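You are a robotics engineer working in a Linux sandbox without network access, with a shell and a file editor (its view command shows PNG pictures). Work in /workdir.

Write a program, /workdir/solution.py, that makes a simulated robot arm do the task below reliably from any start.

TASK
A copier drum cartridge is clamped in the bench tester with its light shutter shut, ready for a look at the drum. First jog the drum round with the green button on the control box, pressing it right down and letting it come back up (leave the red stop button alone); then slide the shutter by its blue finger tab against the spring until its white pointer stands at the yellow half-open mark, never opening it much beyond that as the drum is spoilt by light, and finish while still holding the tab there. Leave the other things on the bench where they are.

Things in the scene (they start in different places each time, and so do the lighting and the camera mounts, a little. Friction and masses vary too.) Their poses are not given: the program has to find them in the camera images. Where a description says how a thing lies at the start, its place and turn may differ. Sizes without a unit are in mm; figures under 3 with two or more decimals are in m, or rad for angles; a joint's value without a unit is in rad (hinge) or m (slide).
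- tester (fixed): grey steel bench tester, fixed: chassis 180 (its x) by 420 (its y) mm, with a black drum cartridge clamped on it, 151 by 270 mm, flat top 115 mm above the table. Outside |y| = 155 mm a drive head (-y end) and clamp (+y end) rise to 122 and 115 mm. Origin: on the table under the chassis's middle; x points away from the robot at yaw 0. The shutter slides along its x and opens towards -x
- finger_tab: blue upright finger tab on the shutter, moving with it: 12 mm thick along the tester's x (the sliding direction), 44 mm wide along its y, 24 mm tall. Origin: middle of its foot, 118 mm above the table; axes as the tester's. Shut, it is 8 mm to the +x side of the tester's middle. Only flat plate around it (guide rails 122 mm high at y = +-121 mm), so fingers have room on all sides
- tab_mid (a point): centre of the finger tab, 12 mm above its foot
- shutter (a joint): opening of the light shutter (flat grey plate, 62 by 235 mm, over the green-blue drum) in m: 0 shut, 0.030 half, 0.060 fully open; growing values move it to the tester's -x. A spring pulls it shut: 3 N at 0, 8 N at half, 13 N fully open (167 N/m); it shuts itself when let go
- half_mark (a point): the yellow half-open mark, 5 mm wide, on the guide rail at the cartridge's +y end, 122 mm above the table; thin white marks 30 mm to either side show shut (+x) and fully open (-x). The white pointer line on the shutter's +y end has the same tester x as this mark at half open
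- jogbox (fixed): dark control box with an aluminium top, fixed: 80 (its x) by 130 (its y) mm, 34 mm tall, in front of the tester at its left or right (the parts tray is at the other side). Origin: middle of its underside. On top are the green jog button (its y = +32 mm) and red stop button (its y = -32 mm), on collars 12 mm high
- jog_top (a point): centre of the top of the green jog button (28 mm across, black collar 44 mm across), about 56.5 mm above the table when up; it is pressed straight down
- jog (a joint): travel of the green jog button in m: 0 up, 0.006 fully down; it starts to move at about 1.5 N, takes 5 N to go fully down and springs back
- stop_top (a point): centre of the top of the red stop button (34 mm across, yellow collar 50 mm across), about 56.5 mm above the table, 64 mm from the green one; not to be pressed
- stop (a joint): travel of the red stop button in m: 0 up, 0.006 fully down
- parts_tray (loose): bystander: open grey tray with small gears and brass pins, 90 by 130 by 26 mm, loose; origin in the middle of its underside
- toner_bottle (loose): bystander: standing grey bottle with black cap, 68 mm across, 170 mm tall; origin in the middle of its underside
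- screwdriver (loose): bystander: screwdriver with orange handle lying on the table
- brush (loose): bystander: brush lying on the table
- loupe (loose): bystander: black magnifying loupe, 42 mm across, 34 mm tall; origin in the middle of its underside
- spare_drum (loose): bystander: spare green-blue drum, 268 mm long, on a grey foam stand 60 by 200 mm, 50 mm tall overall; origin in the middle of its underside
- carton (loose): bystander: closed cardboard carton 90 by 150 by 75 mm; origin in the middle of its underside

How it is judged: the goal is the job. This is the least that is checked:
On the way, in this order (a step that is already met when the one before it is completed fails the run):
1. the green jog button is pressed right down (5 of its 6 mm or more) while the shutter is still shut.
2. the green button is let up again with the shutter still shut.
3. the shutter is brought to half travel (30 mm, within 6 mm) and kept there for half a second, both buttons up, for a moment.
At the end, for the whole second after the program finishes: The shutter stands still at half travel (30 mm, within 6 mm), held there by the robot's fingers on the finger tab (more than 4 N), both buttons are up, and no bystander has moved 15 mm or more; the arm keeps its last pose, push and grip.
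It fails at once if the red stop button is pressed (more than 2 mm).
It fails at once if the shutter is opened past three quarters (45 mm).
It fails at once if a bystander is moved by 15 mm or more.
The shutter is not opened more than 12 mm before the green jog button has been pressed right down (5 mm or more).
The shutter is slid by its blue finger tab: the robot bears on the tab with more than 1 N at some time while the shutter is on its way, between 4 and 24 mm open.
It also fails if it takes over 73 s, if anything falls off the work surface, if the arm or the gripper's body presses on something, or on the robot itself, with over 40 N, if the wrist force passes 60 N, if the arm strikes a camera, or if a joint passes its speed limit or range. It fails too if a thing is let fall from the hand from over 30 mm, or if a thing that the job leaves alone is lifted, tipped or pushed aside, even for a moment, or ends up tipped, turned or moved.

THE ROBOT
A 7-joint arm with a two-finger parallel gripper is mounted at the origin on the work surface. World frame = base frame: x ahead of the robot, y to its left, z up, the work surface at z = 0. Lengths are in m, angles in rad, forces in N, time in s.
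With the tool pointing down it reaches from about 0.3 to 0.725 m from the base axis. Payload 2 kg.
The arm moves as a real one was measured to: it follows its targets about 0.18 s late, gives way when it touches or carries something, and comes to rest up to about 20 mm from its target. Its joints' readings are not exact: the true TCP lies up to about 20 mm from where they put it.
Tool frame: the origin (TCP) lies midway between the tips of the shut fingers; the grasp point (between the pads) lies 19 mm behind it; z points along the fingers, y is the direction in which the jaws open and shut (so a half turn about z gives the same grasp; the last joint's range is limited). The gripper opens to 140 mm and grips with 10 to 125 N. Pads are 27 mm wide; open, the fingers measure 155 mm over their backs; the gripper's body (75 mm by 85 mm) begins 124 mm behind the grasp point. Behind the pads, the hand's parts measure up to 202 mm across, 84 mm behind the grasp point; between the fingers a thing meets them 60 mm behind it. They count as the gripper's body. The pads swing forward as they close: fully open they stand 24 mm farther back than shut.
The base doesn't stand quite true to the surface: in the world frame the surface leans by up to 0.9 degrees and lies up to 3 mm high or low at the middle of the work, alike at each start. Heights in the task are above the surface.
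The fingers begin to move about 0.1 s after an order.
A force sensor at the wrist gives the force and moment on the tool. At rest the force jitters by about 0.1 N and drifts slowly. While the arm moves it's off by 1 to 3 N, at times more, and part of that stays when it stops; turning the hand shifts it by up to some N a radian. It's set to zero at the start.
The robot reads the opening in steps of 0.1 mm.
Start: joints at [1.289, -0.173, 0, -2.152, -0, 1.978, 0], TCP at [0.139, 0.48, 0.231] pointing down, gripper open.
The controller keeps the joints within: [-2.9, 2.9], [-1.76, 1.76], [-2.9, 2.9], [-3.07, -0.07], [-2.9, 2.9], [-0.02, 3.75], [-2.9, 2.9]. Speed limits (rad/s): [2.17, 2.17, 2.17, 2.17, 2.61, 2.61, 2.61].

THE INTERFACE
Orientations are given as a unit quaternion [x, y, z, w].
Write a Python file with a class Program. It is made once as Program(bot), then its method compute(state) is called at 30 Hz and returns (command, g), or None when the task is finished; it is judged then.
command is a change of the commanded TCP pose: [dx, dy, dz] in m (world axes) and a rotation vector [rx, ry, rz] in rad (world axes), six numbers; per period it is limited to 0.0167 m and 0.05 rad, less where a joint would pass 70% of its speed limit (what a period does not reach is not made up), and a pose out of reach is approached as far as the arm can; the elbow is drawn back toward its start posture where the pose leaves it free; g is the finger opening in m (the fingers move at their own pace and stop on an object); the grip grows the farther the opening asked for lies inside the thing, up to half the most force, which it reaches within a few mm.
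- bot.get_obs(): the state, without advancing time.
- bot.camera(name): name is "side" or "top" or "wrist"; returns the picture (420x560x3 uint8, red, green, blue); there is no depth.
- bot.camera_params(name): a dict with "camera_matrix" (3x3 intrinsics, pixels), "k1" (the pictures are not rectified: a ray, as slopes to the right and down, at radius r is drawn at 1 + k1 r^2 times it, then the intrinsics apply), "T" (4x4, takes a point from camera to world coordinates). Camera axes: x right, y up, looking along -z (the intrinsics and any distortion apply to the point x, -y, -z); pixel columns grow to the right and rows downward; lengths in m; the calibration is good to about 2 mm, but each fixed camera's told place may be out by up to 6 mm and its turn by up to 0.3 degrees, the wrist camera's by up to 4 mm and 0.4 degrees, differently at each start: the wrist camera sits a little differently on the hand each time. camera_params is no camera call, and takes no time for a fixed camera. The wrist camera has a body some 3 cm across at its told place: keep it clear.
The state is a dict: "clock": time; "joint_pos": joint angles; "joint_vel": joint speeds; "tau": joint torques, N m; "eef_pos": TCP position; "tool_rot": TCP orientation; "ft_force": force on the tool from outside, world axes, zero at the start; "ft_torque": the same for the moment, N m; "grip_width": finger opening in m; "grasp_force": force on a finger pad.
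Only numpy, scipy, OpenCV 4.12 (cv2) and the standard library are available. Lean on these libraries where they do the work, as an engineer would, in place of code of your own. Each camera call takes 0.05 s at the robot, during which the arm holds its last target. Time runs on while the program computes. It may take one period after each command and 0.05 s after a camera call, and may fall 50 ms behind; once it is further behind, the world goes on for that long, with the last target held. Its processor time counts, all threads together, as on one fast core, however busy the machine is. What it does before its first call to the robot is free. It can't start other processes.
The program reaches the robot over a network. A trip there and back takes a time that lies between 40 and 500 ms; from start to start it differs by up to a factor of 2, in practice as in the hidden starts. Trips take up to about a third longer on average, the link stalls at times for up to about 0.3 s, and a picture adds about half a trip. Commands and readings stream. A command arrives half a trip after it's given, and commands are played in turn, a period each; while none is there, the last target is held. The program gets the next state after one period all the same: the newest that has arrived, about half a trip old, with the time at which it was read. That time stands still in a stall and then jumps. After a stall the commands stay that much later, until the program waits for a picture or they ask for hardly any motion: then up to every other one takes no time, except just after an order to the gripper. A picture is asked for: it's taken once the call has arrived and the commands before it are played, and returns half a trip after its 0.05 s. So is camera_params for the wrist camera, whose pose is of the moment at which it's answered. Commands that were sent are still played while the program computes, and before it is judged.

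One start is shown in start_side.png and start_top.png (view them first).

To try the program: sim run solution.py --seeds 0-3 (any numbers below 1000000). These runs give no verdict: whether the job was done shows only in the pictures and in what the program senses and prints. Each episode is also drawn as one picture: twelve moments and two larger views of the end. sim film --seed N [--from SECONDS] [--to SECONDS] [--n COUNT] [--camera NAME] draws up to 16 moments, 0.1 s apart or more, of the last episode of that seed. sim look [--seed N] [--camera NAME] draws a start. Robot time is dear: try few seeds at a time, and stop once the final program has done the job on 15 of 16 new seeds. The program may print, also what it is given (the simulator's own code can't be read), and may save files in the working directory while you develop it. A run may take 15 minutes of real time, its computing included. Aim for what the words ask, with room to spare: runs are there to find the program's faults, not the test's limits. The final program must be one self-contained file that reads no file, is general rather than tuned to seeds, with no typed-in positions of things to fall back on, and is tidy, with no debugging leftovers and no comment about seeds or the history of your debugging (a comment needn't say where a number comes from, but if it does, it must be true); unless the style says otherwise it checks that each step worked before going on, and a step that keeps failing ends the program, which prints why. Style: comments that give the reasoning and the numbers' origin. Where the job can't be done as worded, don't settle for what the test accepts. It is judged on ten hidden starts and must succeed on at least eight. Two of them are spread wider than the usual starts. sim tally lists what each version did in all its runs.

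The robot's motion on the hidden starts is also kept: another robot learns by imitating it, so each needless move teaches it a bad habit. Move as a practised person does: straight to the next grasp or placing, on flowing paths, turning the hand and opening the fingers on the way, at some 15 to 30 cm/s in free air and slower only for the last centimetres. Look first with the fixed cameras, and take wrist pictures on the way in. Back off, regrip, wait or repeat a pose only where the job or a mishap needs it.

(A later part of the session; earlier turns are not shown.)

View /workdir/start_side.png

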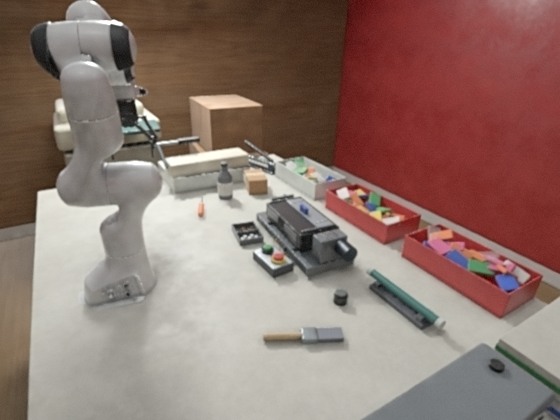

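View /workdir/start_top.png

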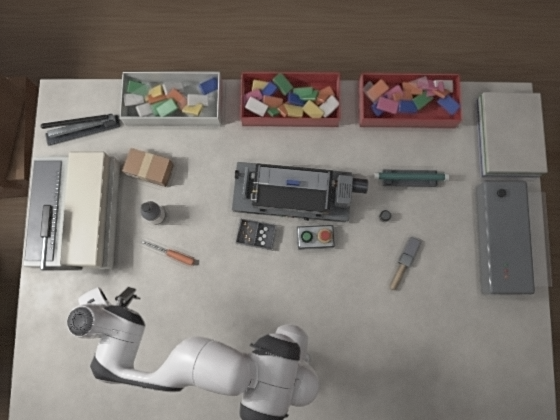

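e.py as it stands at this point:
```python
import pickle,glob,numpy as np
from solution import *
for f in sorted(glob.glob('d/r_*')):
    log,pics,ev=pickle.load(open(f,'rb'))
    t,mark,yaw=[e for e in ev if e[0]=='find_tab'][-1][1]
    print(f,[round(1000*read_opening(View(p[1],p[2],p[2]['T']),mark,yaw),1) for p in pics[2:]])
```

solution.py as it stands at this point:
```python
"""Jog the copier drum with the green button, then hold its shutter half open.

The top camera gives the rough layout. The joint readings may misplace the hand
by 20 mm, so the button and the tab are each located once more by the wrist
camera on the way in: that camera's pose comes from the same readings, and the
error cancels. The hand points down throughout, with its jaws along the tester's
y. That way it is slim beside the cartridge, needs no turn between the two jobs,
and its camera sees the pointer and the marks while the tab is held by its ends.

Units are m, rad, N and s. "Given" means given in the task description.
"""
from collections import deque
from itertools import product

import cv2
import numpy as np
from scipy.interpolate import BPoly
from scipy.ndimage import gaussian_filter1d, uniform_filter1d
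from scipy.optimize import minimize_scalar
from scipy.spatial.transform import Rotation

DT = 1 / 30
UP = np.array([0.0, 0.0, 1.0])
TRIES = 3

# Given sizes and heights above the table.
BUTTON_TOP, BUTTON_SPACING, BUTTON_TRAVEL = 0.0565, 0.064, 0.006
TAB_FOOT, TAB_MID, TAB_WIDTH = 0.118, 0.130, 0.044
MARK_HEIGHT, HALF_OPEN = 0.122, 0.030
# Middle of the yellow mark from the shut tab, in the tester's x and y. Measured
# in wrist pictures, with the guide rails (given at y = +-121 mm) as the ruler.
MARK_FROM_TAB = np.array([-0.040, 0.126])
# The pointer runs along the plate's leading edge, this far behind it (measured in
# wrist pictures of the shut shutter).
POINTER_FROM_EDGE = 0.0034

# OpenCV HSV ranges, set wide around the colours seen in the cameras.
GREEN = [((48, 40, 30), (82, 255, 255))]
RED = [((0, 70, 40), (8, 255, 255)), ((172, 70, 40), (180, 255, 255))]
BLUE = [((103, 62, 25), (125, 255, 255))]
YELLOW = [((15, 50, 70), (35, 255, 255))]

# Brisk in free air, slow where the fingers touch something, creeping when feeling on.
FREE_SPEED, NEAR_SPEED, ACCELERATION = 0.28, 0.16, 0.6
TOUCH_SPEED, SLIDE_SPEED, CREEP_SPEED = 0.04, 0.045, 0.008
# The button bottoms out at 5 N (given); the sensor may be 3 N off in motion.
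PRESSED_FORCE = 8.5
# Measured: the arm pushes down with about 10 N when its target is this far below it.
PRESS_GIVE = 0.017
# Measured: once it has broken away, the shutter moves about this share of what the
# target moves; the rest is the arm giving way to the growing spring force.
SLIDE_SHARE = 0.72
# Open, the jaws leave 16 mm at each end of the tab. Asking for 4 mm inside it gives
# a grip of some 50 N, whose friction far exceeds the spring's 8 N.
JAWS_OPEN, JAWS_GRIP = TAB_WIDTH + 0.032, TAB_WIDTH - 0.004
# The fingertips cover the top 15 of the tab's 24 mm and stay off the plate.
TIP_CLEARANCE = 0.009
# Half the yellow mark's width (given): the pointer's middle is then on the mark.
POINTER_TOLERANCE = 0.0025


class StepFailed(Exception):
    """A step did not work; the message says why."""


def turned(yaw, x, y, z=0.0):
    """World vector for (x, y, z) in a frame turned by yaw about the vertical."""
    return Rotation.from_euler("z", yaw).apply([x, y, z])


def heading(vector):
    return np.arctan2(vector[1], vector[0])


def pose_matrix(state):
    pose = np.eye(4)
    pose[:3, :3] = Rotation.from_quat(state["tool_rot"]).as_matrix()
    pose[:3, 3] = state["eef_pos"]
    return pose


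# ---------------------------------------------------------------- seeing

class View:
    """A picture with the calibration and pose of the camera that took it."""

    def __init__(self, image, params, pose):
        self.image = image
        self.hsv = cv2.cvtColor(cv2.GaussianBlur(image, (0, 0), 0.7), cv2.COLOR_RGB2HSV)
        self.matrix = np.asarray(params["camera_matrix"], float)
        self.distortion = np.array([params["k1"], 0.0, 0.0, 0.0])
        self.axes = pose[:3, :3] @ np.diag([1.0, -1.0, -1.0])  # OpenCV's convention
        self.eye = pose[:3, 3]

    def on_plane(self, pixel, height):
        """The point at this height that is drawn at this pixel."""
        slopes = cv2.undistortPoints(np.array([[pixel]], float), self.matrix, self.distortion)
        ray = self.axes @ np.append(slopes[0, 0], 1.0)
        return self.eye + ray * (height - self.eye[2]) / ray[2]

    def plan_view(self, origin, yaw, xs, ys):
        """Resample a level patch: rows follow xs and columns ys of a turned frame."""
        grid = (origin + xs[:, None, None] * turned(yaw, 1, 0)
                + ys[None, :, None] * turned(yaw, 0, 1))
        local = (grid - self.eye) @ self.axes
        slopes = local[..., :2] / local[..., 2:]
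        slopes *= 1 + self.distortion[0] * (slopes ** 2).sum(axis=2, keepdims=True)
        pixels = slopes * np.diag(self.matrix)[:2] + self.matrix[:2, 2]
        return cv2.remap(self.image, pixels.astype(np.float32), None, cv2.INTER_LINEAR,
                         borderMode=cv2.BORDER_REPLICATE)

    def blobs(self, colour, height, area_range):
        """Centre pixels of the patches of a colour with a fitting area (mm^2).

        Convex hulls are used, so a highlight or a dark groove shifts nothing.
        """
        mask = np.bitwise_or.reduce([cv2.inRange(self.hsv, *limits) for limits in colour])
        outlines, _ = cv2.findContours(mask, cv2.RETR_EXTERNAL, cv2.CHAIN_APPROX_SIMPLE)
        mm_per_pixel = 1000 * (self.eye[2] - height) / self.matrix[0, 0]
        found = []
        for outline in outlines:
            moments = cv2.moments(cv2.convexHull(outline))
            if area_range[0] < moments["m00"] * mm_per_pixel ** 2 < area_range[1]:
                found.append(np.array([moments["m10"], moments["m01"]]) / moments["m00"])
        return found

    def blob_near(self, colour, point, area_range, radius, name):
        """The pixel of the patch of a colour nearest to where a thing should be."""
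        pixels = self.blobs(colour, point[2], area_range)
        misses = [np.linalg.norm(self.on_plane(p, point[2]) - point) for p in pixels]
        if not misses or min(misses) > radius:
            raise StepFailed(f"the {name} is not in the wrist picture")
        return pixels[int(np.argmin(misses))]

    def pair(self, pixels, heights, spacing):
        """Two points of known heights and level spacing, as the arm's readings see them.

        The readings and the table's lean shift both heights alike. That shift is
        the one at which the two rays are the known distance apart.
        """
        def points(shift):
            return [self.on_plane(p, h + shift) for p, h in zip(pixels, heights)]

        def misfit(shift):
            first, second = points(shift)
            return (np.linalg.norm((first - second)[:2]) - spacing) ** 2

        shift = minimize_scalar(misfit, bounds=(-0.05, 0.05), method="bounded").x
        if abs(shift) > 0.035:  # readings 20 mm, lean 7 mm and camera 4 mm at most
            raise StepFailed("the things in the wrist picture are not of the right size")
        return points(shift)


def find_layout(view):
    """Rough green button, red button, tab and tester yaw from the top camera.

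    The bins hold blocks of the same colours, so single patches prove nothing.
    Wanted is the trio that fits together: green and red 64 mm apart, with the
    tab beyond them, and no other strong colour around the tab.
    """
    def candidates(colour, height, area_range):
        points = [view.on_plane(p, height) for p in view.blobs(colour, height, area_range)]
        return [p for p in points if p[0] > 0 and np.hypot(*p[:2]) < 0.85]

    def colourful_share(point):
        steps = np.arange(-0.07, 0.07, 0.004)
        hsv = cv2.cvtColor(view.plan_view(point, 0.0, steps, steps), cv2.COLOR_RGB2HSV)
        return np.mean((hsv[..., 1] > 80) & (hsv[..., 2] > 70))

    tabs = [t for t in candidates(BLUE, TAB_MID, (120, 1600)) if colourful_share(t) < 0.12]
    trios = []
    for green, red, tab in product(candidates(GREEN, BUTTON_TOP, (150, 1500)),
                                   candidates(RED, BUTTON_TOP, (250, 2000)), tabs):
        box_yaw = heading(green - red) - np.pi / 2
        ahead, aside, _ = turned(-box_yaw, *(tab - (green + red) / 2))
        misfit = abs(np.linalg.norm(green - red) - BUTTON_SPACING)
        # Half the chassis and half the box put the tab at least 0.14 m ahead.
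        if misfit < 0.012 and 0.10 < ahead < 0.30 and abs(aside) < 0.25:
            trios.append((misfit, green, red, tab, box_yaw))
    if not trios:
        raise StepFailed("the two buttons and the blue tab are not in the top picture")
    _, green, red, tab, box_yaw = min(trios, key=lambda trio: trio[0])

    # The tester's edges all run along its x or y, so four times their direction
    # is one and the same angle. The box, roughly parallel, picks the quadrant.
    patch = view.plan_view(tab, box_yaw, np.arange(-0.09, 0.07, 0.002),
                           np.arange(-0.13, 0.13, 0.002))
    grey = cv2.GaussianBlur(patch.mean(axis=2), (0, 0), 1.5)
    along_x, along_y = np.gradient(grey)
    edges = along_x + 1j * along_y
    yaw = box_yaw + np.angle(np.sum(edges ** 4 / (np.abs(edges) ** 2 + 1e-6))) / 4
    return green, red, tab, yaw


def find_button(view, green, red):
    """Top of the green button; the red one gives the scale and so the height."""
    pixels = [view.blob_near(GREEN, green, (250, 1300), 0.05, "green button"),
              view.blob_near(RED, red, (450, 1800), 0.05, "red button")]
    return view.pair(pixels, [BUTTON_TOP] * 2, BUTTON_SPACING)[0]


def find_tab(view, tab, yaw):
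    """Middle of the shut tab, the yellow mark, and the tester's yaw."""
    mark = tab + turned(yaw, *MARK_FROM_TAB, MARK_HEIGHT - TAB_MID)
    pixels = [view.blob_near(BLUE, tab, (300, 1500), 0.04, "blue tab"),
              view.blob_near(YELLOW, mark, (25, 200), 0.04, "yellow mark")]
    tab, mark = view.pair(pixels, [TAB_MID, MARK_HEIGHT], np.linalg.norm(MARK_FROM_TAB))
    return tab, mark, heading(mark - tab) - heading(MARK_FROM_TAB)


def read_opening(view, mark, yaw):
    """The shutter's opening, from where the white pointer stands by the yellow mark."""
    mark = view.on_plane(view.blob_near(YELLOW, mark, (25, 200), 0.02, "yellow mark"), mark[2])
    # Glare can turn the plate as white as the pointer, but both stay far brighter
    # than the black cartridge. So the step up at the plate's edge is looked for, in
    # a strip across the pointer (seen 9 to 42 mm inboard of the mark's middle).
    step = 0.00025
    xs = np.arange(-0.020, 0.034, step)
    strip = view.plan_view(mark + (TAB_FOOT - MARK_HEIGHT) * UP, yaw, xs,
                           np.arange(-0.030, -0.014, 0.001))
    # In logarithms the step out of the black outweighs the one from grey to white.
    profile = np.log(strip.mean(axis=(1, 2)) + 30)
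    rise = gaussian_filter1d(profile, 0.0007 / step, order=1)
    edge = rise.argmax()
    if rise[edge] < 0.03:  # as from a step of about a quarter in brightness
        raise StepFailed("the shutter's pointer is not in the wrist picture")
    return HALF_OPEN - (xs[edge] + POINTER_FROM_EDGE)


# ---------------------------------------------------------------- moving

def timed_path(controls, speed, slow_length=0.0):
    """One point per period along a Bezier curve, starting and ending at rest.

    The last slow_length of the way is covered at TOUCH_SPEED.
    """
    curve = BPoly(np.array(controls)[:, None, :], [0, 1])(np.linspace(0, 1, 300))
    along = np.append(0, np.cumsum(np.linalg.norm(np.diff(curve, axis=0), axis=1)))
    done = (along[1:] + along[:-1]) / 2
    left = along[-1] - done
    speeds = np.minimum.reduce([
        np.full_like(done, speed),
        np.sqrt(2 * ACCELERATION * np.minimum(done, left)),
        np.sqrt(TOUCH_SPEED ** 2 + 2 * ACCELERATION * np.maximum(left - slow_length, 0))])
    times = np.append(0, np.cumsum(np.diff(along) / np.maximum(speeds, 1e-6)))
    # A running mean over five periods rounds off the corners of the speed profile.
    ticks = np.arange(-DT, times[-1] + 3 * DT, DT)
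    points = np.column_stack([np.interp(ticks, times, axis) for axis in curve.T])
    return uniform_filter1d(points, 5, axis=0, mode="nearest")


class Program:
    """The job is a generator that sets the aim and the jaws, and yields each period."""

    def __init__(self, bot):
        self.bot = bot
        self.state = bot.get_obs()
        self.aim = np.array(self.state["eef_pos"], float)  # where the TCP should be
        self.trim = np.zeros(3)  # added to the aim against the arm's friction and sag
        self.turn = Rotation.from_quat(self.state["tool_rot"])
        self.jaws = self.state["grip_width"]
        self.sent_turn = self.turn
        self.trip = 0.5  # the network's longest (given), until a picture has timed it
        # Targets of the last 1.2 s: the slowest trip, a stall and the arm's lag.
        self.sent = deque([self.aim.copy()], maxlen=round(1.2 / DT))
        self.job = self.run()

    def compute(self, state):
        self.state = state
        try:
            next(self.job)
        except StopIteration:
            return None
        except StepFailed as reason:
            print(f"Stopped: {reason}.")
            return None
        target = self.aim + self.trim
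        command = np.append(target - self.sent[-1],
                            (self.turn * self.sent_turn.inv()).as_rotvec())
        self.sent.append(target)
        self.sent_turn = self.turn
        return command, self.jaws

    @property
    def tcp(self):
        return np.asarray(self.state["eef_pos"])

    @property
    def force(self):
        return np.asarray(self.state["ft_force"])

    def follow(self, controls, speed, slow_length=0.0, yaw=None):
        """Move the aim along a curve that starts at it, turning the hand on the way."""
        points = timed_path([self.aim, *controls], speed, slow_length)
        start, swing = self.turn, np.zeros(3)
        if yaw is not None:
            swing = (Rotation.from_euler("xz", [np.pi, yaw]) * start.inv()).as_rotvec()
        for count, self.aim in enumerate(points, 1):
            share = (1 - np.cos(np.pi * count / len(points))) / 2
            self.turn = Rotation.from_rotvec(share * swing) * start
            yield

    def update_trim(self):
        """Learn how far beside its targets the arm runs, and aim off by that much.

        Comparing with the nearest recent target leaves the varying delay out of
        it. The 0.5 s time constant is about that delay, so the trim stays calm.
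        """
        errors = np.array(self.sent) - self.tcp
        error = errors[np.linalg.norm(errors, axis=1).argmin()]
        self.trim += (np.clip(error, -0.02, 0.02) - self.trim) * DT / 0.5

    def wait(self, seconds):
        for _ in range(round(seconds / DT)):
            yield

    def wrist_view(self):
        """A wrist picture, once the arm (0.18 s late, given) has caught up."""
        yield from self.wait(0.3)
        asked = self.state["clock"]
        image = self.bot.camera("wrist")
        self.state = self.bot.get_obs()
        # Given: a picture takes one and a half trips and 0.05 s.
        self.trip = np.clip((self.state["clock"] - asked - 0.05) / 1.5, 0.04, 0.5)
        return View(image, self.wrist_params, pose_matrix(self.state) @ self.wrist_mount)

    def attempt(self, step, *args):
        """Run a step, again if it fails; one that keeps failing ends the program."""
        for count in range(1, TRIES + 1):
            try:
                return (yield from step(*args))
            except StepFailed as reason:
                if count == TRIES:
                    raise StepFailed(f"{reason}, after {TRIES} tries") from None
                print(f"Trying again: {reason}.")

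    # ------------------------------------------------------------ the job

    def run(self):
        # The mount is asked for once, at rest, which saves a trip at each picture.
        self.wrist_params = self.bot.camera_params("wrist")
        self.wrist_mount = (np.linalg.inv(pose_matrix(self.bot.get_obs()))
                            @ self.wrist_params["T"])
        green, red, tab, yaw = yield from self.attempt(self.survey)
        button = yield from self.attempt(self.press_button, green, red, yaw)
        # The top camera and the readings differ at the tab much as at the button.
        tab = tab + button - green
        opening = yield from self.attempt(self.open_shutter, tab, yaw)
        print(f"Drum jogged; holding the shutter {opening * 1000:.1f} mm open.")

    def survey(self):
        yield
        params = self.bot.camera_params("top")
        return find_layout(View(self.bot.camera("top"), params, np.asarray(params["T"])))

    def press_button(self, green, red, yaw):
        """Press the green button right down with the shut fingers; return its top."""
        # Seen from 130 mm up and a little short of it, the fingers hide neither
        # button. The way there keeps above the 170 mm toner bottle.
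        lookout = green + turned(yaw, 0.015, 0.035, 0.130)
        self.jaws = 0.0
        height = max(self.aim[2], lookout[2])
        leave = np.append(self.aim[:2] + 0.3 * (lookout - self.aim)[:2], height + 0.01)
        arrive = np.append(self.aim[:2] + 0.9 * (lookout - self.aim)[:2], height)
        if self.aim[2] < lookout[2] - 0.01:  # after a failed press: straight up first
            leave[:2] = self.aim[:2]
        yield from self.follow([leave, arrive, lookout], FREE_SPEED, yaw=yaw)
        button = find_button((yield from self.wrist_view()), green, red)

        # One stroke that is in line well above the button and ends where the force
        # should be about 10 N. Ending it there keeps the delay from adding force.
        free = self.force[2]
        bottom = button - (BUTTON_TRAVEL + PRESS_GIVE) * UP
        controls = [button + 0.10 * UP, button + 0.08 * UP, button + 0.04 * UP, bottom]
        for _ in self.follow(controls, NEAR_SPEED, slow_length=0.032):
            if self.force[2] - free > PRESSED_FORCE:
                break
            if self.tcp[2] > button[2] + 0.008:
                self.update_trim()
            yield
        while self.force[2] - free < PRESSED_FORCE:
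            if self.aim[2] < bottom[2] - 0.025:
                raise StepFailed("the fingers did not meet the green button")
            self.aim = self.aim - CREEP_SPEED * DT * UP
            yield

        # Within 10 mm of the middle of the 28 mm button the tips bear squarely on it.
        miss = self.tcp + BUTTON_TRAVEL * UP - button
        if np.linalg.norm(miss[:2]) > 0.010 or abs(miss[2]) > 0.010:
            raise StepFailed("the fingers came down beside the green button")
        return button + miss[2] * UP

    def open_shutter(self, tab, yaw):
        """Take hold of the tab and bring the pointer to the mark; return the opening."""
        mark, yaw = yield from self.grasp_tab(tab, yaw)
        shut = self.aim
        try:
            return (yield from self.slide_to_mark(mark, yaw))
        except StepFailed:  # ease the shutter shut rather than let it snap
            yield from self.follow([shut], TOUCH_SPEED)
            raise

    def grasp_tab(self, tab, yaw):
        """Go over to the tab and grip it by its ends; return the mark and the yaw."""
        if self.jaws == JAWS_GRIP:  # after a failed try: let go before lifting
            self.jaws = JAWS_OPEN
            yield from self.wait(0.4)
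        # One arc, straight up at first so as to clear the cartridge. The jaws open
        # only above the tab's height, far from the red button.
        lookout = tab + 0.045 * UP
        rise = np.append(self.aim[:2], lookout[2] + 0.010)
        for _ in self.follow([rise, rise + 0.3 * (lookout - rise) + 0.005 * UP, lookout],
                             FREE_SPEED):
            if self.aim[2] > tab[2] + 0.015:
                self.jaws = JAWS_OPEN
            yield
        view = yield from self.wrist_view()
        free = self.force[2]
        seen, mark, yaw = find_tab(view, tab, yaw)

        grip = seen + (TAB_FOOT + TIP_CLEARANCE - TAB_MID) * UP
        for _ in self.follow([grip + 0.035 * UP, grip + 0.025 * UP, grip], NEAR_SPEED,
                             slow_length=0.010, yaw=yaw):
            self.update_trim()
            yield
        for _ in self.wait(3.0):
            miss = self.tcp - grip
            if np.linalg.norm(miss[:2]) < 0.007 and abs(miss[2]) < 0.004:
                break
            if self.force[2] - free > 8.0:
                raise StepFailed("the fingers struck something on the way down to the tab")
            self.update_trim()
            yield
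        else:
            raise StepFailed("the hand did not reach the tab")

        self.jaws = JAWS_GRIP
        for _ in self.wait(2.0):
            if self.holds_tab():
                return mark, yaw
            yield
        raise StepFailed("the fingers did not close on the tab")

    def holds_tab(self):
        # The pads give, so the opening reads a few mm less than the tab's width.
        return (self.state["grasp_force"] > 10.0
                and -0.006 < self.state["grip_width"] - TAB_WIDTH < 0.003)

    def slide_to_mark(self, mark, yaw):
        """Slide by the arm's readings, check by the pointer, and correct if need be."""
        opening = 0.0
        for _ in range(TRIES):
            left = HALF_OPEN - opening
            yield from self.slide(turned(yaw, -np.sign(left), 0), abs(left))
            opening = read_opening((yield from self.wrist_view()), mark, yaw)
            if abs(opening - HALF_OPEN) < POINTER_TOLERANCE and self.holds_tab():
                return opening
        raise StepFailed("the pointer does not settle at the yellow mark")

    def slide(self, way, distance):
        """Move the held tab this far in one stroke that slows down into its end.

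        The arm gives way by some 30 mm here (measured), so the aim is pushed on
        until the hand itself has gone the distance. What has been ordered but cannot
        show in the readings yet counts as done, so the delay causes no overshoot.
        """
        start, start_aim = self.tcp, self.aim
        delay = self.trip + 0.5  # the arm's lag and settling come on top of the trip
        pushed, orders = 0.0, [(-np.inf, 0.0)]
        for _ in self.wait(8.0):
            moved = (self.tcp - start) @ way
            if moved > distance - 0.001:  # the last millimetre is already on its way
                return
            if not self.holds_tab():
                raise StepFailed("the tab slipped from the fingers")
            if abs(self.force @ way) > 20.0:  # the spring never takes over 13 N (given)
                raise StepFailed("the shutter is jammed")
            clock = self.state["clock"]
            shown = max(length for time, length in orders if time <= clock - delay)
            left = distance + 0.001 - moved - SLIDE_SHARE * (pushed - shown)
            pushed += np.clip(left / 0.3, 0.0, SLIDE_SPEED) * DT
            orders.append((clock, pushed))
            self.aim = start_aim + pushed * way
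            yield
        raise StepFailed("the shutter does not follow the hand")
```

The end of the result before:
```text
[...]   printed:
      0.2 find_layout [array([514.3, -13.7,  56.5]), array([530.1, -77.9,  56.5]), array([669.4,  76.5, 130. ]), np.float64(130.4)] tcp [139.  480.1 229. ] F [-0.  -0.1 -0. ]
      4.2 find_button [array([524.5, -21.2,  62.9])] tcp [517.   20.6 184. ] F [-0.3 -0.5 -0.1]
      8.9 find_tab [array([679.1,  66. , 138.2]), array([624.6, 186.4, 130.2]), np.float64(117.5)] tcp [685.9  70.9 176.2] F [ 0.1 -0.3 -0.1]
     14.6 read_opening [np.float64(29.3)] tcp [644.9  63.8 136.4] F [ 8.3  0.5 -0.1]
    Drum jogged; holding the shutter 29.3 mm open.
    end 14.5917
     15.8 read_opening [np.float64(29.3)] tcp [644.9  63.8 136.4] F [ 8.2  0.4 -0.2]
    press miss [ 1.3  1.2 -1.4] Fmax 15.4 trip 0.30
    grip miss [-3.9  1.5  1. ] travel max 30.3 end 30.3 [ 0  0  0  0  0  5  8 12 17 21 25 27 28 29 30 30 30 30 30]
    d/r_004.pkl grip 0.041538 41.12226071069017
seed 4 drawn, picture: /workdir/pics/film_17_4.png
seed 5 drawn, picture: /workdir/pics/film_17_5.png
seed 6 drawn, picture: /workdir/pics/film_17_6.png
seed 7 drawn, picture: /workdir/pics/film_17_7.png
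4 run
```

```bash
cd /workdir; cat solution.py > touch.py; cat >> touch.py <<'E'

_ft=find_tab
def find_tab(v,t,y):
    global GUESS,SEEN
    r=_ft(v,t,y); GUESS=t[2]-.012; SEEN=r[0][2]-.012; return r
JAWS_GRIP=0.058
def holds(s): return True
def stm(s,mark,yaw):
    yield from s.wait(.5); f0=s.force[2]; zs=[]
    for i in range(150):
        zs.append((s.tcp[2],s.force[2]-f0))
        if s.force[2]-f0>4: break
        s.aim=s.aim-.0003*UP; yield
    print('foot by button contact %.1f, by picture %.1f, touched %.1f'%(GUESS*1e3,SEEN*1e3,s.tcp[2]*1e3), s.force.round(1)); return 0
Program.holds_tab=holds; Program.slide_to_mark=stm
E
sim run touch.py --seeds 4-6; sim run touch.py --seeds 0-0
```

```text
seed 4: ran (14.01 s)
  peaks (forces smoothed over 0.04 s; joint_speed as a share of its limit): {'wrist_N': 17.85, 'joint_speed': 0.37}
  printed:
    foot by button contact 122.5, by picture 119.6, touched 122.0 [-0.9  0.5  4.3]
    Drum jogged; holding the shutter 0.0 mm open.
seed 5: ran (15.2 s)
  peaks (forces smoothed over 0.04 s; joint_speed as a share of its limit): {'wrist_N': 19.42, 'joint_speed': 0.28}
  printed:
    foot by button contact 125.7, by picture 125.1, touched 123.0 [-1.  -0.4  4.2]
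    Drum jogged; holding the shutter 0.0 mm open.
seed 6: ran (13.81 s)
  peaks (forces smoothed over 0.04 s; joint_speed as a share of its limit): {'wrist_N': 14.91, 'joint_speed': 0.26}
  printed:
    foot by button contact 124.7, by picture 128.1, touched 122.3 [-1.2 -0.6  4. ]
    Drum jogged; holding the shutter 0.0 mm open.
seed 4 drawn, picture: /workdir/pics/film_20_4.png
seed 5 drawn, picture: /workdir/pics/film_20_5.png
seed 6 drawn, picture: /workdir/pics/film_20_6.png
3 run
seed 0: ran (14.33 s)
  peaks (forces smoothed over 0.04 s; joint_speed as a share of its limit): {'wrist_N': 15.49, 'joint_speed': 0.44}
  printed:
    foot by button contact 123.5, by picture 126.4, touched 122.0 [-1.  -0.7  4.3]
    Drum jogged; holding the shutter 0.0 mm open.
seed 0 drawn, picture: /workdir/pics/film_21_0.png
1 run
```

```bash
cd /workdir; python3 - <<'E'
s=open('solution.py').read()
def rep(a,b):
    global s
    assert s.count(a)==1,(s.count(a),a); s=s.replace(a,b)
rep("""        grip = seen + (TAB_FOOT""","""        # Against touches on the plate, the height carried over from the button was
        # good to about 2 mm and the picture's to about 4 mm, hence the weights.
        seen[2] = (2 * tab[2] + seen[2]) / 3
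        grip = seen + (TAB_FOOT""")
rep("lookout = tab + 0.045 * UP","lookout = tab + turned(yaw, -0.012, 0, 0.045)")
rep("""red button.
        lookout""","""red button. It ends just short
        # of the tab, with the fingertips 33 mm above it and the mark in view.
        lookout""")
rep("PRESS_GIVE = 0.017","PRESS_GIVE = 0.015")
rep("pushes down with about 10 N","pushes down with about 9 N")
rep("should be about 10 N","should be about 9 N")
rep("self.trip + 0.5 ","self.trip + 0.4 ")
rep("""            if moved > distance - 0.001:  # the last millimetre is already on its way
""","""            if moved > distance - 0.0015:  # the rest is already on its way
""")
rep("""            left = distance + 0.001 - moved""","""            # Aiming 3 mm long keeps the stroke from dying away before its end.
            left = distance + 0.003 - moved""")
open('solution.py','w').write(s)
E
mkdir -p tops; for s in $(seq 100 139); do f=$(sim look --seed $s --camera top | awk '{print $2}'); cp $f tops/$s.png; done
cat > tt.py <<'E'
import pickle,glob,numpy as np,solution as S,cv2
from solution import *
p=pickle.load(open('d/start04.pkl','rb'))['top_p'];base=(S.GREEN,S.RED,S.BLUE);T=[]
def setS(k):
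    S.GREEN,S.RED,S.BLUE=[[((lo[0],int(lo[1]*k),lo[2]),hi) for lo,hi in c] for c in base]
for f in sorted(glob.glob('tops/*')):
    im=cv2.imread(f)[...,::-1].copy();v=View(im,p,p['T']);setS(1)
    try: r=find_layout(v)
    except StepFailed: print(f,'FAIL');T.append(im[110:300,130:420]);continue
    ok=[]
    for k in np.arange(.4,2,.1):
        setS(k)
        try:
            q=find_layout(v)
            ok.append('#' if max(np.linalg.norm(q[i]-r[i]) for i in range(3))<.006 else 'X')
        except StepFailed: ok.append('.')
    by=heading(r[0]-r[1])-np.pi/2
    print(f,''.join(ok),r[0][:2].round(2),r[2][:2].round(2),'yaw %.0f box %.0f'%(np.degrees(r[3]),np.degrees(by-r[3])),turned(-by,*(r[2]-(r[0]+r[1])/2))[:2].round(3),'%.1f'%(1e3*np.linalg.norm(r[0]-r[1])))
    T.append(im[110:300,130:420])
cv2.imwrite('a.png',np.vstack([np.hstack(T[i:i+5]) for i in range(0,40,5)])[...,::-1])
E
python3 tt.py
```

View /workdir/a.png

```text
tops/100.png #########....... [0.47 0.24] [0.61 0.07] yaw -12 box 7 [ 0.15  -0.124] 65.3
tops/101.png ###########..... [ 0.43 -0.16] [ 0.61 -0.16] yaw -24 box -1 [0.162 0.107] 64.2
tops/102.png ##########...... [0.51 0.05] [0.68 0.11] yaw -6 box 0 [0.164 0.106] 65.0
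tops/103.png ############.... [0.54 0.06] [ 0.72 -0.04] yaw 6 box 6 [ 0.152 -0.105] 65.6
tops/104.png ############.... [0.54 0.21] [0.67 0.03] yaw -14 box 0 [ 0.17 -0.11] 62.8
tops/105.png ############.... [ 0.45 -0.07] [0.61 0.01] yaw 3 box 1 [0.166 0.104] 64.3
tops/106.png ##########...... [0.49 0.03] [ 0.65 -0.08] yaw 2 box -4 [ 0.166 -0.079] 65.3
tops/107.png .##########..... [ 0.5 -0.1] [ 0.68 -0.05] yaw -3 box 11 [0.185 0.054] 64.1
tops/108.png ###########..... [ 0.56 -0.18] [ 0.73 -0.1 ] yaw 6 box 9 [0.18  0.071] 67.2
tops/109.png ##########...... [0.55 0.16] [ 0.69 -0.  ] yaw -13 box 2 [ 0.163 -0.097] 63.6
tops/110.png ##########...... [0.52 0.23] [0.71 0.1 ] yaw 5 box 4 [ 0.164 -0.123] 64.2
tops/111.png .###########.... [0.53 0.01] [ 0.65 -0.15] yaw -16 box 10 [ 0.143 -0.116] 65.1
tops/112.png .##########..... [0.56 0.2 ] [0.71 0.04] yaw -6 box -2 [ 0.177 -0.098] 65.3
tops/113.png ##########...... [ 0.48 -0.1 ] [ 0.63 -0.01] yaw 12 box -6 [0.164 0.108] 65.0
tops/114.png .############... [ 0.5  -0.02] [ 0.65 -0.17] yaw -4 box 1 [ 0.163 -0.109] 64.4
tops/115.png .###########.... [0.44 0.01] [0.62 0.04] yaw -10 box 3 [0.168 0.082] 64.8
tops/116.png ########........ [ 0.54 -0.04] [0.71 0.04] yaw 5 box 3 [0.177 0.092] 64.5
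tops/117.png ############.... [ 0.45 -0.17] [ 0.62 -0.12] yaw -3 box -1 [0.172 0.099] 65.0
tops/118.png .###########.... [0.48 0.02] [0.63 0.11] yaw 11 box 9 [0.178 0.063] 63.9
tops/119.png .###########.... [0.56 0.2 ] [0.64 0.02] yaw -29 box -7 [ 0.173 -0.067] 62.3
tops/120.png ############.... [0.58 0.03] [ 0.73 -0.12] yaw -7 box -0 [ 0.167 -0.102] 65.4
tops/121.png ##########...... [ 0.5  -0.17] [ 0.69 -0.14] yaw -14 box -0 [0.173 0.115] 65.9
tops/122.png #######......... [0.58 0.1 ] [ 0.65 -0.1 ] yaw -28 box -8 [ 0.177 -0.082] 67.2
tops/123.png ###########..... [ 0.38 -0.2 ] [ 0.55 -0.22] yaw -26 box -3 [0.159 0.096] 67.5
tops/124.png ##########...... [0.45 0.19] [0.62 0.04] yaw -2 box 3 [ 0.161 -0.12 ] 63.6
tops/125.png #########....... [ 0.52 -0.02] [0.67 0.1 ] yaw 14 box 7 [0.181 0.09 ] 65.0
tops/126.png ###########..... [0.48 0.1 ] [0.68 0.03] yaw 16 box 9 [ 0.159 -0.113] 64.3
tops/127.png ##########...... [ 0.45 -0.05] [ 0.66 -0.13] yaw 18 box 6 [ 0.159 -0.12 ] 64.3
tops/128.png ############.... [0.53 0.18] [0.71 0.05] yaw -1 box 8 [ 0.159 -0.123] 65.0
tops/129.png .###########.... [ 0.51 -0.15] [ 0.68 -0.08] yaw -1 box -2 [0.159 0.11 ] 66.7
tops/130.png ############.... [0.48 0.13] [ 0.61 -0.03] yaw -13 box 0 [ 0.163 -0.103] 64.7
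tops/131.png ############.... [0.54 0.22] [0.61 0.  ] yaw -32 box 2 [ 0.168 -0.119] 64.2
tops/132.png ###########..... [0.53 0.02] [ 0.72 -0.09] yaw 8 box 9 [ 0.144 -0.127] 65.0
tops/133.png ##########...... [ 0.44 -0.14] [ 0.62 -0.12] yaw -14 box 6 [0.178 0.078] 64.6
tops/134.png ########........ [0.55 0.14] [ 0.7  -0.03] yaw -10 box 4 [ 0.164 -0.12 ] 65.7
tops/135.png ##########...... [ 0.5  -0.05] [ 0.64 -0.21] yaw -12 box 0 [ 0.171 -0.091] 65.4
tops/136.png #########....... [ 0.42 -0.17] [ 0.59 -0.11] yaw 3 box -4 [0.166 0.1  ] 65.5
tops/137.png ###########..... [0.45 0.14] [0.64 0.06] yaw 14 box -0 [ 0.168 -0.098] 62.1
tops/138.png FAIL
tops/139.png ##########...... [0.52 0.07] [0.69 0.11] yaw -4 box -4 [0.156 0.102] 63.9
```

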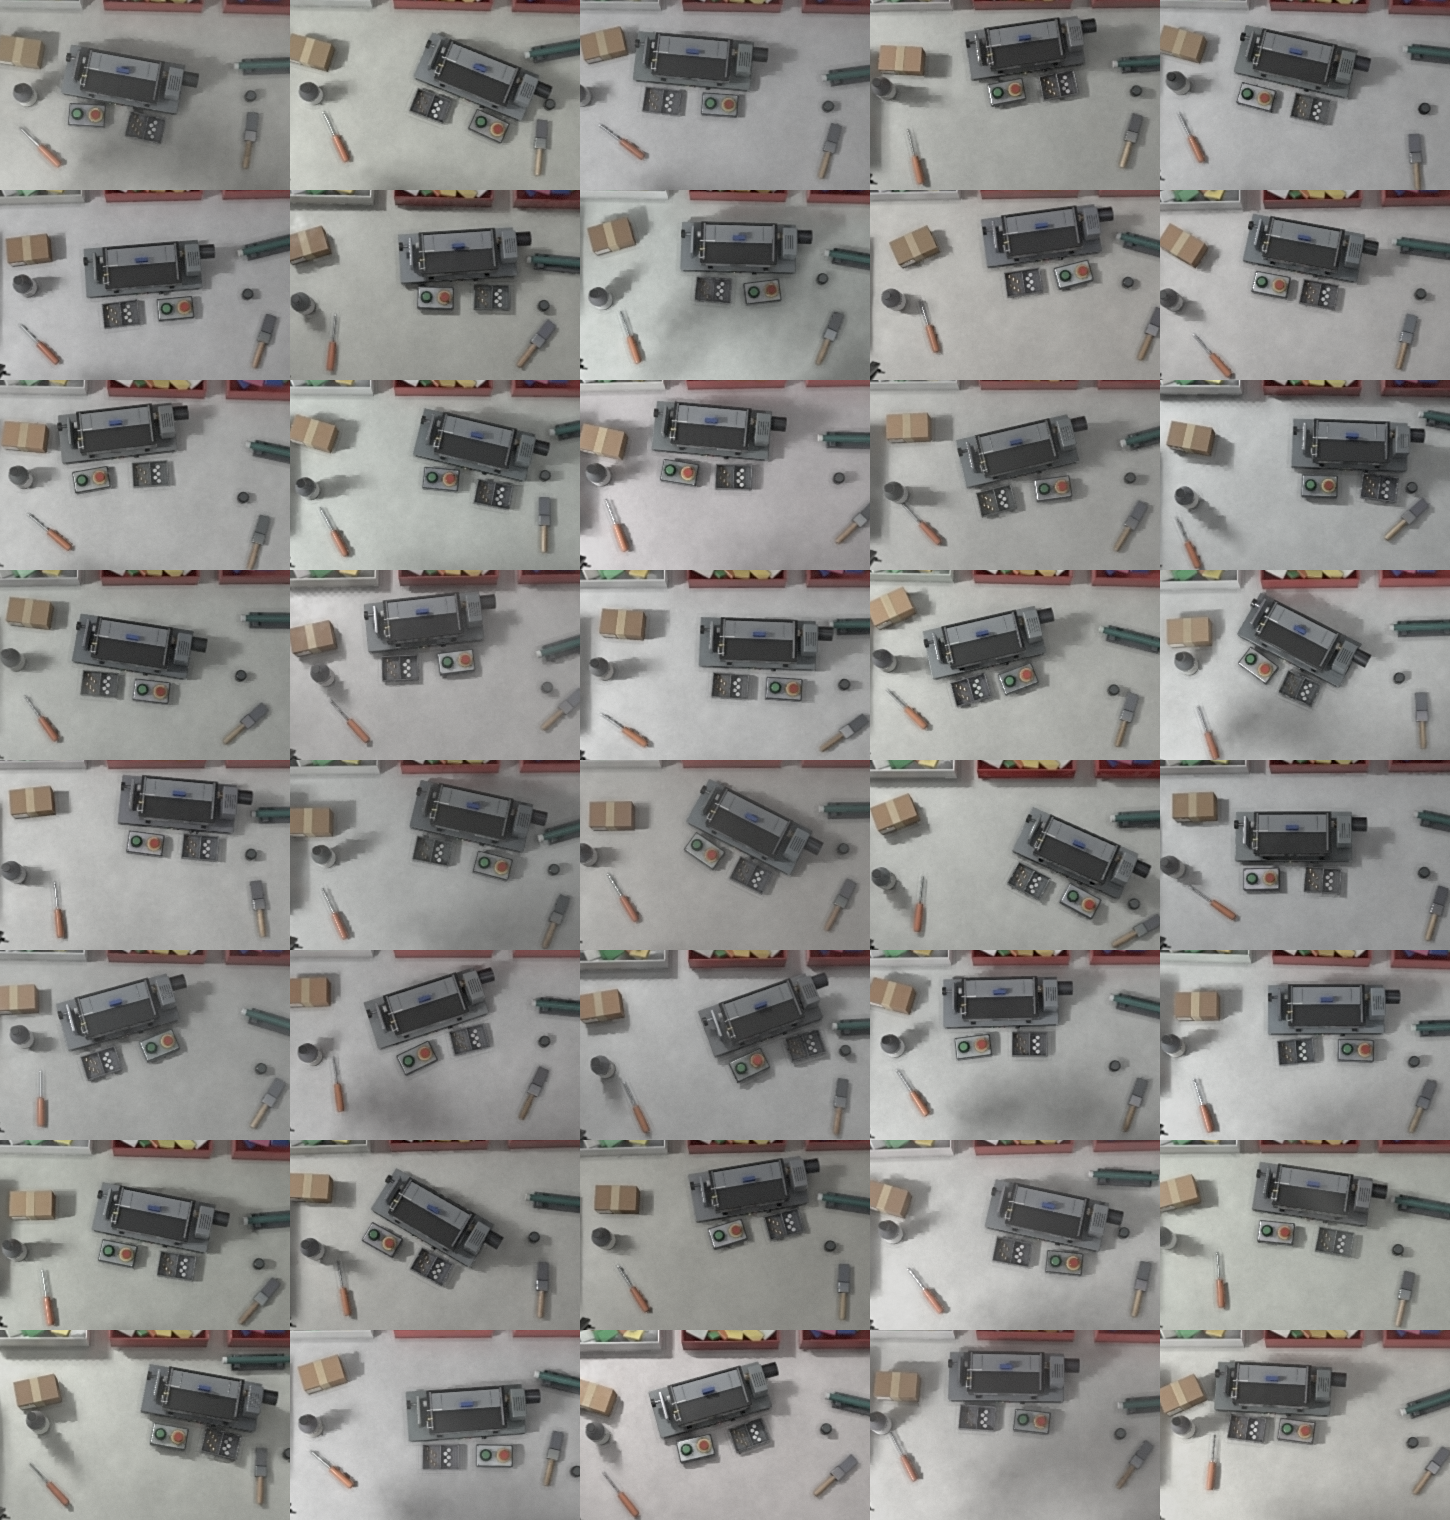

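```bash
cd /workdir; python3 - <<'E'
s=open('solution.py').read()
def rep(a,b):
    global s
    assert s.count(a)==1,(s.count(a),a); s=s.replace(a,b)
rep('''class View:
''','''def levelled(image):
    """The picture without haze and colour cast, which would upset the colour ranges.

    Every view holds something black (the cartridge or the fingers) and is mostly
    grey (the bench and the tester).
    """
    sample = image[::4, ::4].reshape(-1, 3).astype(np.float32)
    black = 0.8 * np.percentile(sample.mean(axis=1), 1)  # a margin keeps dark noise grey
    sample = np.maximum(sample - black, 1)
    cast = np.median(sample / sample.mean(axis=1, keepdims=True), axis=0)
    table = (np.arange(256)[:, None] - black) / cast
    return cv2.LUT(image, np.clip(table, 0, 255).astype(np.uint8)[None])


class View:
''')
rep('''        self.image = image
        self.hsv = cv2.cvtColor(cv2.GaussianBlur(image, (0, 0), 0.7), cv2.COLOR_RGB2HSV)''','''        self.image = levelled(image)
        self.hsv = cv2.cvtColor(cv2.GaussianBlur(self.image, (0, 0), 0.7), cv2.COLOR_RGB2HSV)''')
open('solution.py','w').write(s)
E
python3 tt.py
cat > tw.py <<'E'
import pickle,glob,numpy as np,solution as S,sys
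from solution import *
base=(S.GREEN,S.RED,S.BLUE,S.YELLOW)
def setS(k): S.GREEN,S.RED,S.BLUE,S.YELLOW=[[((lo[0],int(lo[1]*k),lo[2]),hi) for lo,hi in c] for c in base]
for f in sorted(glob.glob('d/r_*'))[int(sys.argv[1]):]:
    log,pics,ev=pickle.load(open(f,'rb'));out=[]
    for p in pics[:4]:
        v=View(p[1],p[2],p[2]['T']);fn=lambda:np.hstack([getattr(S,p[0])(v,*p[5])] if p[0] in('read_opening','find_button') else getattr(S,p[0])(v,*p[5])[:-1])
        setS(1)
        try: r=fn()
        except StepFailed: out.append('FAIL');continue
        ok=''
        for k in np.arange(.4,2,.1):
            setS(k)
            try: e=np.abs(fn()-r).max(); ok+='#' if e<.003 else str(min(9,int(e*1000)))
            except StepFailed: ok+='.'
        out.append(ok)
    print(f,*out)
E
python3 tw.py 0
```

```text
tops/100.png X..##########X.. [0.47 0.24] [0.61 0.07] yaw -12 box 8 [ 0.149 -0.126] 63.8
tops/101.png XX..############ [ 0.44 -0.16] [ 0.61 -0.16] yaw -23 box -2 [0.157 0.109] 68.9
tops/102.png ..#############X [0.51 0.06] [0.68 0.11] yaw -6 box 1 [0.165 0.104] 65.9
tops/103.png ..############## [0.55 0.07] [ 0.72 -0.04] yaw 7 box 2 [ 0.158 -0.095] 67.1
tops/104.png ..############## [0.55 0.21] [0.67 0.03] yaw -14 box -3 [ 0.174 -0.105] 66.6
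tops/105.png .############### [ 0.45 -0.07] [0.61 0.01] yaw 3 box 0 [0.165 0.104] 64.3
tops/106.png XXX###########XX [0.49 0.03] [ 0.65 -0.08] yaw 2 box -5 [ 0.166 -0.08 ] 65.2
tops/107.png XX.############# [ 0.51 -0.1 ] [ 0.68 -0.05] yaw -3 box 9 [0.182 0.06 ] 64.4
tops/108.png XXX.############ [ 0.56 -0.18] [ 0.73 -0.1 ] yaw 6 box 7 [0.176 0.077] 67.1
tops/109.png XXX####XXXXXXXXX [0.55 0.16] [0.66 0.16] yaw -13 box 1 [0.108 0.057] 67.3
tops/110.png ...############# [0.52 0.23] [0.71 0.1 ] yaw 5 box 4 [ 0.164 -0.125] 66.0
tops/111.png X..############# [0.53 0.02] [ 0.66 -0.15] yaw -16 box 10 [ 0.144 -0.116] 68.4
tops/112.png ...############# [0.56 0.2 ] [0.71 0.04] yaw -6 box -3 [ 0.18  -0.096] 66.3
tops/113.png X.############## [ 0.48 -0.1 ] [ 0.63 -0.01] yaw 12 box -8 [0.157 0.114] 67.0
tops/114.png X.############## [ 0.5  -0.01] [ 0.65 -0.17] yaw -4 box -0 [ 0.164 -0.106] 66.1
tops/115.png .XX############# [0.45 0.02] [0.62 0.04] yaw -10 box 3 [0.167 0.082] 65.4
tops/116.png ..#############X [ 0.54 -0.04] [0.71 0.04] yaw 5 box 0 [0.172 0.096] 65.5
tops/117.png ..############## [ 0.45 -0.17] [ 0.62 -0.12] yaw -3 box -2 [0.169 0.101] 66.8
tops/118.png XX.############# [0.48 0.02] [0.63 0.11] yaw 11 box 8 [0.176 0.064] 66.7
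tops/119.png XXX############# [0.56 0.2 ] [0.64 0.02] yaw -29 box -5 [ 0.171 -0.075] 64.2
tops/120.png X..############# [0.59 0.04] [ 0.73 -0.12] yaw -7 box -1 [ 0.168 -0.101] 71.1
tops/121.png XX############## [ 0.5  -0.17] [ 0.69 -0.14] yaw -14 box -0 [0.174 0.113] 65.4
tops/122.png .X#########..... [0.57 0.1 ] [ 0.65 -0.1 ] yaw -29 box -6 [ 0.174 -0.087] 64.9
tops/123.png XX#############. [ 0.38 -0.2 ] [ 0.55 -0.22] yaw -26 box -3 [0.158 0.096] 67.2
tops/124.png .#############X. [0.45 0.19] [0.62 0.04] yaw -1 box 2 [ 0.162 -0.12 ] 64.4
tops/125.png X.############X. [ 0.52 -0.02] [0.67 0.1 ] yaw 14 box 8 [0.183 0.086] 64.6
tops/126.png .############### [0.48 0.1 ] [0.68 0.03] yaw 16 box 8 [ 0.16  -0.111] 66.3
tops/127.png ..############## [ 0.45 -0.05] [ 0.65 -0.13] yaw 19 box 3 [ 0.161 -0.114] 63.3
tops/128.png X..############# [0.53 0.19] [0.71 0.05] yaw -0 box 7 [ 0.159 -0.126] 67.3
tops/129.png XX.############# [ 0.51 -0.15] [ 0.68 -0.08] yaw -1 box -1 [0.161 0.108] 65.7
tops/130.png .X..############ [0.48 0.14] [ 0.61 -0.03] yaw -13 box 0 [ 0.163 -0.103] 68.1
tops/131.png XXX############# [0.54 0.22] [0.61 0.  ] yaw -32 box 2 [ 0.167 -0.123] 67.9
tops/132.png .XX############# [0.53 0.02] [ 0.72 -0.09] yaw 8 box 7 [ 0.148 -0.121] 64.6
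tops/133.png X.#############X [ 0.44 -0.14] [ 0.62 -0.12] yaw -14 box 8 [0.181 0.07 ] 67.5
tops/134.png X############... [0.56 0.14] [ 0.7  -0.03] yaw -10 box 4 [ 0.162 -0.122] 65.8
tops/135.png X.############XX [ 0.5  -0.05] [ 0.64 -0.21] yaw -12 box 1 [ 0.171 -0.094] 64.7
tops/136.png X..############# [ 0.42 -0.17] [ 0.59 -0.11] yaw 3 box -5 [0.165 0.102] 65.5
tops/137.png XX############## [0.45 0.14] [0.64 0.06] yaw 15 box -5 [ 0.172 -0.087] 63.4
tops/138.png ..###########... [ 0.55 -0.03] [0.73 0.03] yaw -2 box -4 [0.167 0.106] 66.4
tops/139.png X..############# [0.52 0.07] [0.69 0.11] yaw -4 box -4 [0.158 0.099] 66.8
d/r_000.pkl ...############# ################ 96############## ###############.
d/r_001.pkl 99..############ ################ ################ ################
d/r_002.pkl .############### ###############3 ################ ################
d/r_003.pkl .###########.... ################ ################ ################
d/r_004.pkl 9..############# ################ ################ ################
d/r_005.pkl 99.############# ################ ################ ################
d/r_006.pkl 99############## ##############33 ################ ##############..
```

```bash
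cd /workdir; python3 - <<'E'
s=open('solution.py').read()
def rep(a,b):
    global s
    assert s.count(a)==1,(s.count(a),a); s=s.replace(a,b)
i=s.index("# OpenCV HSV");j=s.index("# Brisk")
s=s[:i]+'''# OpenCV HSV ranges. The least saturations lie midway in the span that found the
# things in levelled pictures of many starts.
GREEN = [((48, 50, 35), (82, 255, 255))]
RED = [((0, 90, 35), (8, 255, 255)), ((172, 90, 35), (180, 255, 255))]
BLUE = [((103, 78, 25), (125, 255, 255))]
YELLOW = [((15, 52, 60), (35, 255, 255))]

'''+s[j:]
rep('''    tabs = [t for''','''    def blueness(point):
        steps = np.arange(-0.010, 0.011, 0.002)
        red, _, blue = view.plan_view(point, 0.0, steps, steps).mean(axis=(0, 1))
        return blue - red

    tabs = [t for''')
rep("trios.append((misfit, green, red, tab, box_yaw))","trios.append(((-blueness(tab), misfit), green, red, tab, box_yaw))")
rep("tab beyond them, and no other strong colour around the tab.","tab beyond them, and no other strong colour around the tab. Steel can look\n    bluish too, so the bluest tab wins.")
open('solution.py','w').write(s)
E
python3 tt.py; python3 tw.py 0; python3 e.py
```

```text
tops/100.png .#########...... [0.47 0.25] [0.61 0.07] yaw -12 box 8 [ 0.147 -0.13 ] 64.5
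tops/101.png X..##########X.. [ 0.43 -0.16] [ 0.61 -0.16] yaw -24 box -1 [0.161 0.106] 68.6
tops/102.png .##########X.... [0.5  0.06] [0.68 0.11] yaw -7 box 2 [0.167 0.102] 67.2
tops/103.png .#############.. [0.55 0.07] [ 0.72 -0.04] yaw 7 box 2 [ 0.157 -0.096] 67.9
tops/104.png .############... [0.55 0.21] [0.67 0.03] yaw -14 box -3 [ 0.174 -0.104] 66.4
tops/105.png ##############.. [ 0.45 -0.07] [0.61 0.01] yaw 3 box -1 [0.162 0.107] 66.0
tops/106.png X#########...... [0.49 0.03] [ 0.65 -0.08] yaw 2 box -6 [ 0.165 -0.077] 65.0
tops/107.png X.###########... [ 0.51 -0.1 ] [ 0.69 -0.05] yaw -3 box 9 [0.183 0.059] 64.1
tops/108.png XX############.. [ 0.57 -0.18] [ 0.73 -0.1 ] yaw 6 box 5 [0.175 0.081] 66.3
tops/109.png XX###########... [0.55 0.16] [ 0.69 -0.  ] yaw -12 box -0 [ 0.165 -0.093] 66.7
tops/110.png .###########.... [0.52 0.23] [0.71 0.1 ] yaw 5 box 4 [ 0.163 -0.124] 66.3
tops/111.png ..##########X... [0.53 0.02] [ 0.65 -0.15] yaw -15 box 9 [ 0.145 -0.115] 69.0
tops/112.png ..##########.... [0.56 0.2 ] [0.71 0.04] yaw -6 box -3 [ 0.178 -0.097] 68.0
tops/113.png .############... [ 0.48 -0.1 ] [ 0.63 -0.01] yaw 12 box -8 [0.158 0.113] 67.6
tops/114.png .#############.. [ 0.5  -0.01] [ 0.65 -0.17] yaw -4 box -1 [ 0.165 -0.104] 66.2
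tops/115.png X.##########.... [0.45 0.02] [0.62 0.04] yaw -10 box 2 [0.165 0.084] 66.4
tops/116.png .###########.... [ 0.55 -0.04] [0.71 0.04] yaw 5 box 0 [0.17  0.099] 65.5
tops/117.png .############... [ 0.45 -0.17] [ 0.62 -0.12] yaw -3 box -2 [0.169 0.101] 67.2
tops/118.png X#############.. [0.48 0.03] [0.63 0.11] yaw 11 box 7 [0.175 0.068] 66.9
tops/119.png XX############.. [0.56 0.2 ] [0.64 0.01] yaw -29 box -5 [ 0.172 -0.074] 65.9
tops/120.png .#############.. [0.59 0.03] [ 0.73 -0.12] yaw -7 box -2 [ 0.169 -0.099] 70.5
tops/121.png X############... [ 0.5  -0.17] [ 0.69 -0.14] yaw -14 box -1 [0.172 0.114] 68.1
tops/122.png X#######........ [0.57 0.1 ] [ 0.65 -0.09] yaw -29 box -8 [ 0.176 -0.083] 64.9
tops/123.png X##########..... [ 0.38 -0.2 ] [ 0.55 -0.22] yaw -26 box -4 [0.155 0.099] 67.5
tops/124.png ###########..... [0.45 0.19] [0.62 0.04] yaw -1 box 1 [ 0.162 -0.118] 64.5
tops/125.png .#########X..... [ 0.52 -0.02] [0.67 0.1 ] yaw 14 box 7 [0.18 0.09] 65.5
tops/126.png ############.... [0.48 0.1 ] [0.68 0.03] yaw 16 box 7 [ 0.16  -0.111] 67.5
tops/127.png ############.... [ 0.45 -0.05] [ 0.65 -0.13] yaw 19 box 4 [ 0.16  -0.114] 64.0
tops/128.png .############X.. [0.53 0.19] [0.71 0.05] yaw -0 box 7 [ 0.16  -0.123] 67.6
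tops/129.png X.###########... [ 0.51 -0.15] [ 0.68 -0.08] yaw -1 box -1 [0.159 0.108] 67.4
tops/130.png X..##########... [0.48 0.14] [ 0.61 -0.03] yaw -13 box 1 [ 0.162 -0.105] 69.4
tops/131.png XX###########... [0.54 0.22] [0.61 0.  ] yaw -32 box 2 [ 0.167 -0.124] 68.0
tops/132.png X.###########... [0.53 0.03] [ 0.71 -0.09] yaw 8 box 7 [ 0.147 -0.122] 66.6
tops/133.png .###########.... [ 0.44 -0.14] [ 0.62 -0.12] yaw -14 box 8 [0.18  0.071] 67.4
tops/134.png ##########...... [0.56 0.14] [ 0.7  -0.03] yaw -10 box 4 [ 0.163 -0.121] 66.5
tops/135.png .#########X..... [ 0.5  -0.05] [ 0.64 -0.21] yaw -12 box 0 [ 0.172 -0.093] 65.8
tops/136.png ..##########.... [ 0.42 -0.17] [ 0.59 -0.11] yaw 3 box -4 [0.165 0.1  ] 66.6
tops/137.png X############... [0.45 0.14] [0.64 0.06] yaw 15 box -4 [ 0.171 -0.088] 63.4
tops/138.png .#########...... [ 0.55 -0.03] [0.73 0.03] yaw -2 box -5 [0.167 0.106] 67.7
tops/139.png ..##########X... [0.52 0.07] [0.69 0.11] yaw -4 box -3 [0.157 0.098] 67.8
d/r_000.pkl #############... #############... 6##############. ###############.
d/r_001.pkl 9.##########3... #############... ################ ################
d/r_002.pkl ############56.. ############7... ###############3 ###############.
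d/r_003.pkl #########....... ##############.. ################ ################
d/r_004.pkl .############... #############9.. ################ ################
d/r_005.pkl 9.###########... #############... ################ ################
d/r_006.pkl 9############... ##########444... ###############. ##############..
d/r_000.pkl [np.float64(0.3), np.float64(14.8), np.float64(21.6), np.float64(28.3), np.float64(28.1)]
d/r_001.pkl [np.float64(0.3), np.float64(14.8), np.float64(21.3), np.float64(27.8), np.float64(29.6), np.float64(29.6)]
d/r_002.pkl [np.float64(0.1), np.float64(15.1), np.float64(21.6), np.float64(27.8), np.float64(29.8), np.float64(29.8)]
d/r_003.pkl [np.float64(0.6), np.float64(29.1), np.float64(29.1)]
d/r_004.pkl [np.float64(0.1), np.float64(29.3), np.float64(29.3)]
d/r_005.pkl [np.float64(0.1), np.float64(29.1), np.float64(29.1)]
d/r_006.pkl [np.float64(0.1), np.float64(28.6), np.float64(28.6)]
```

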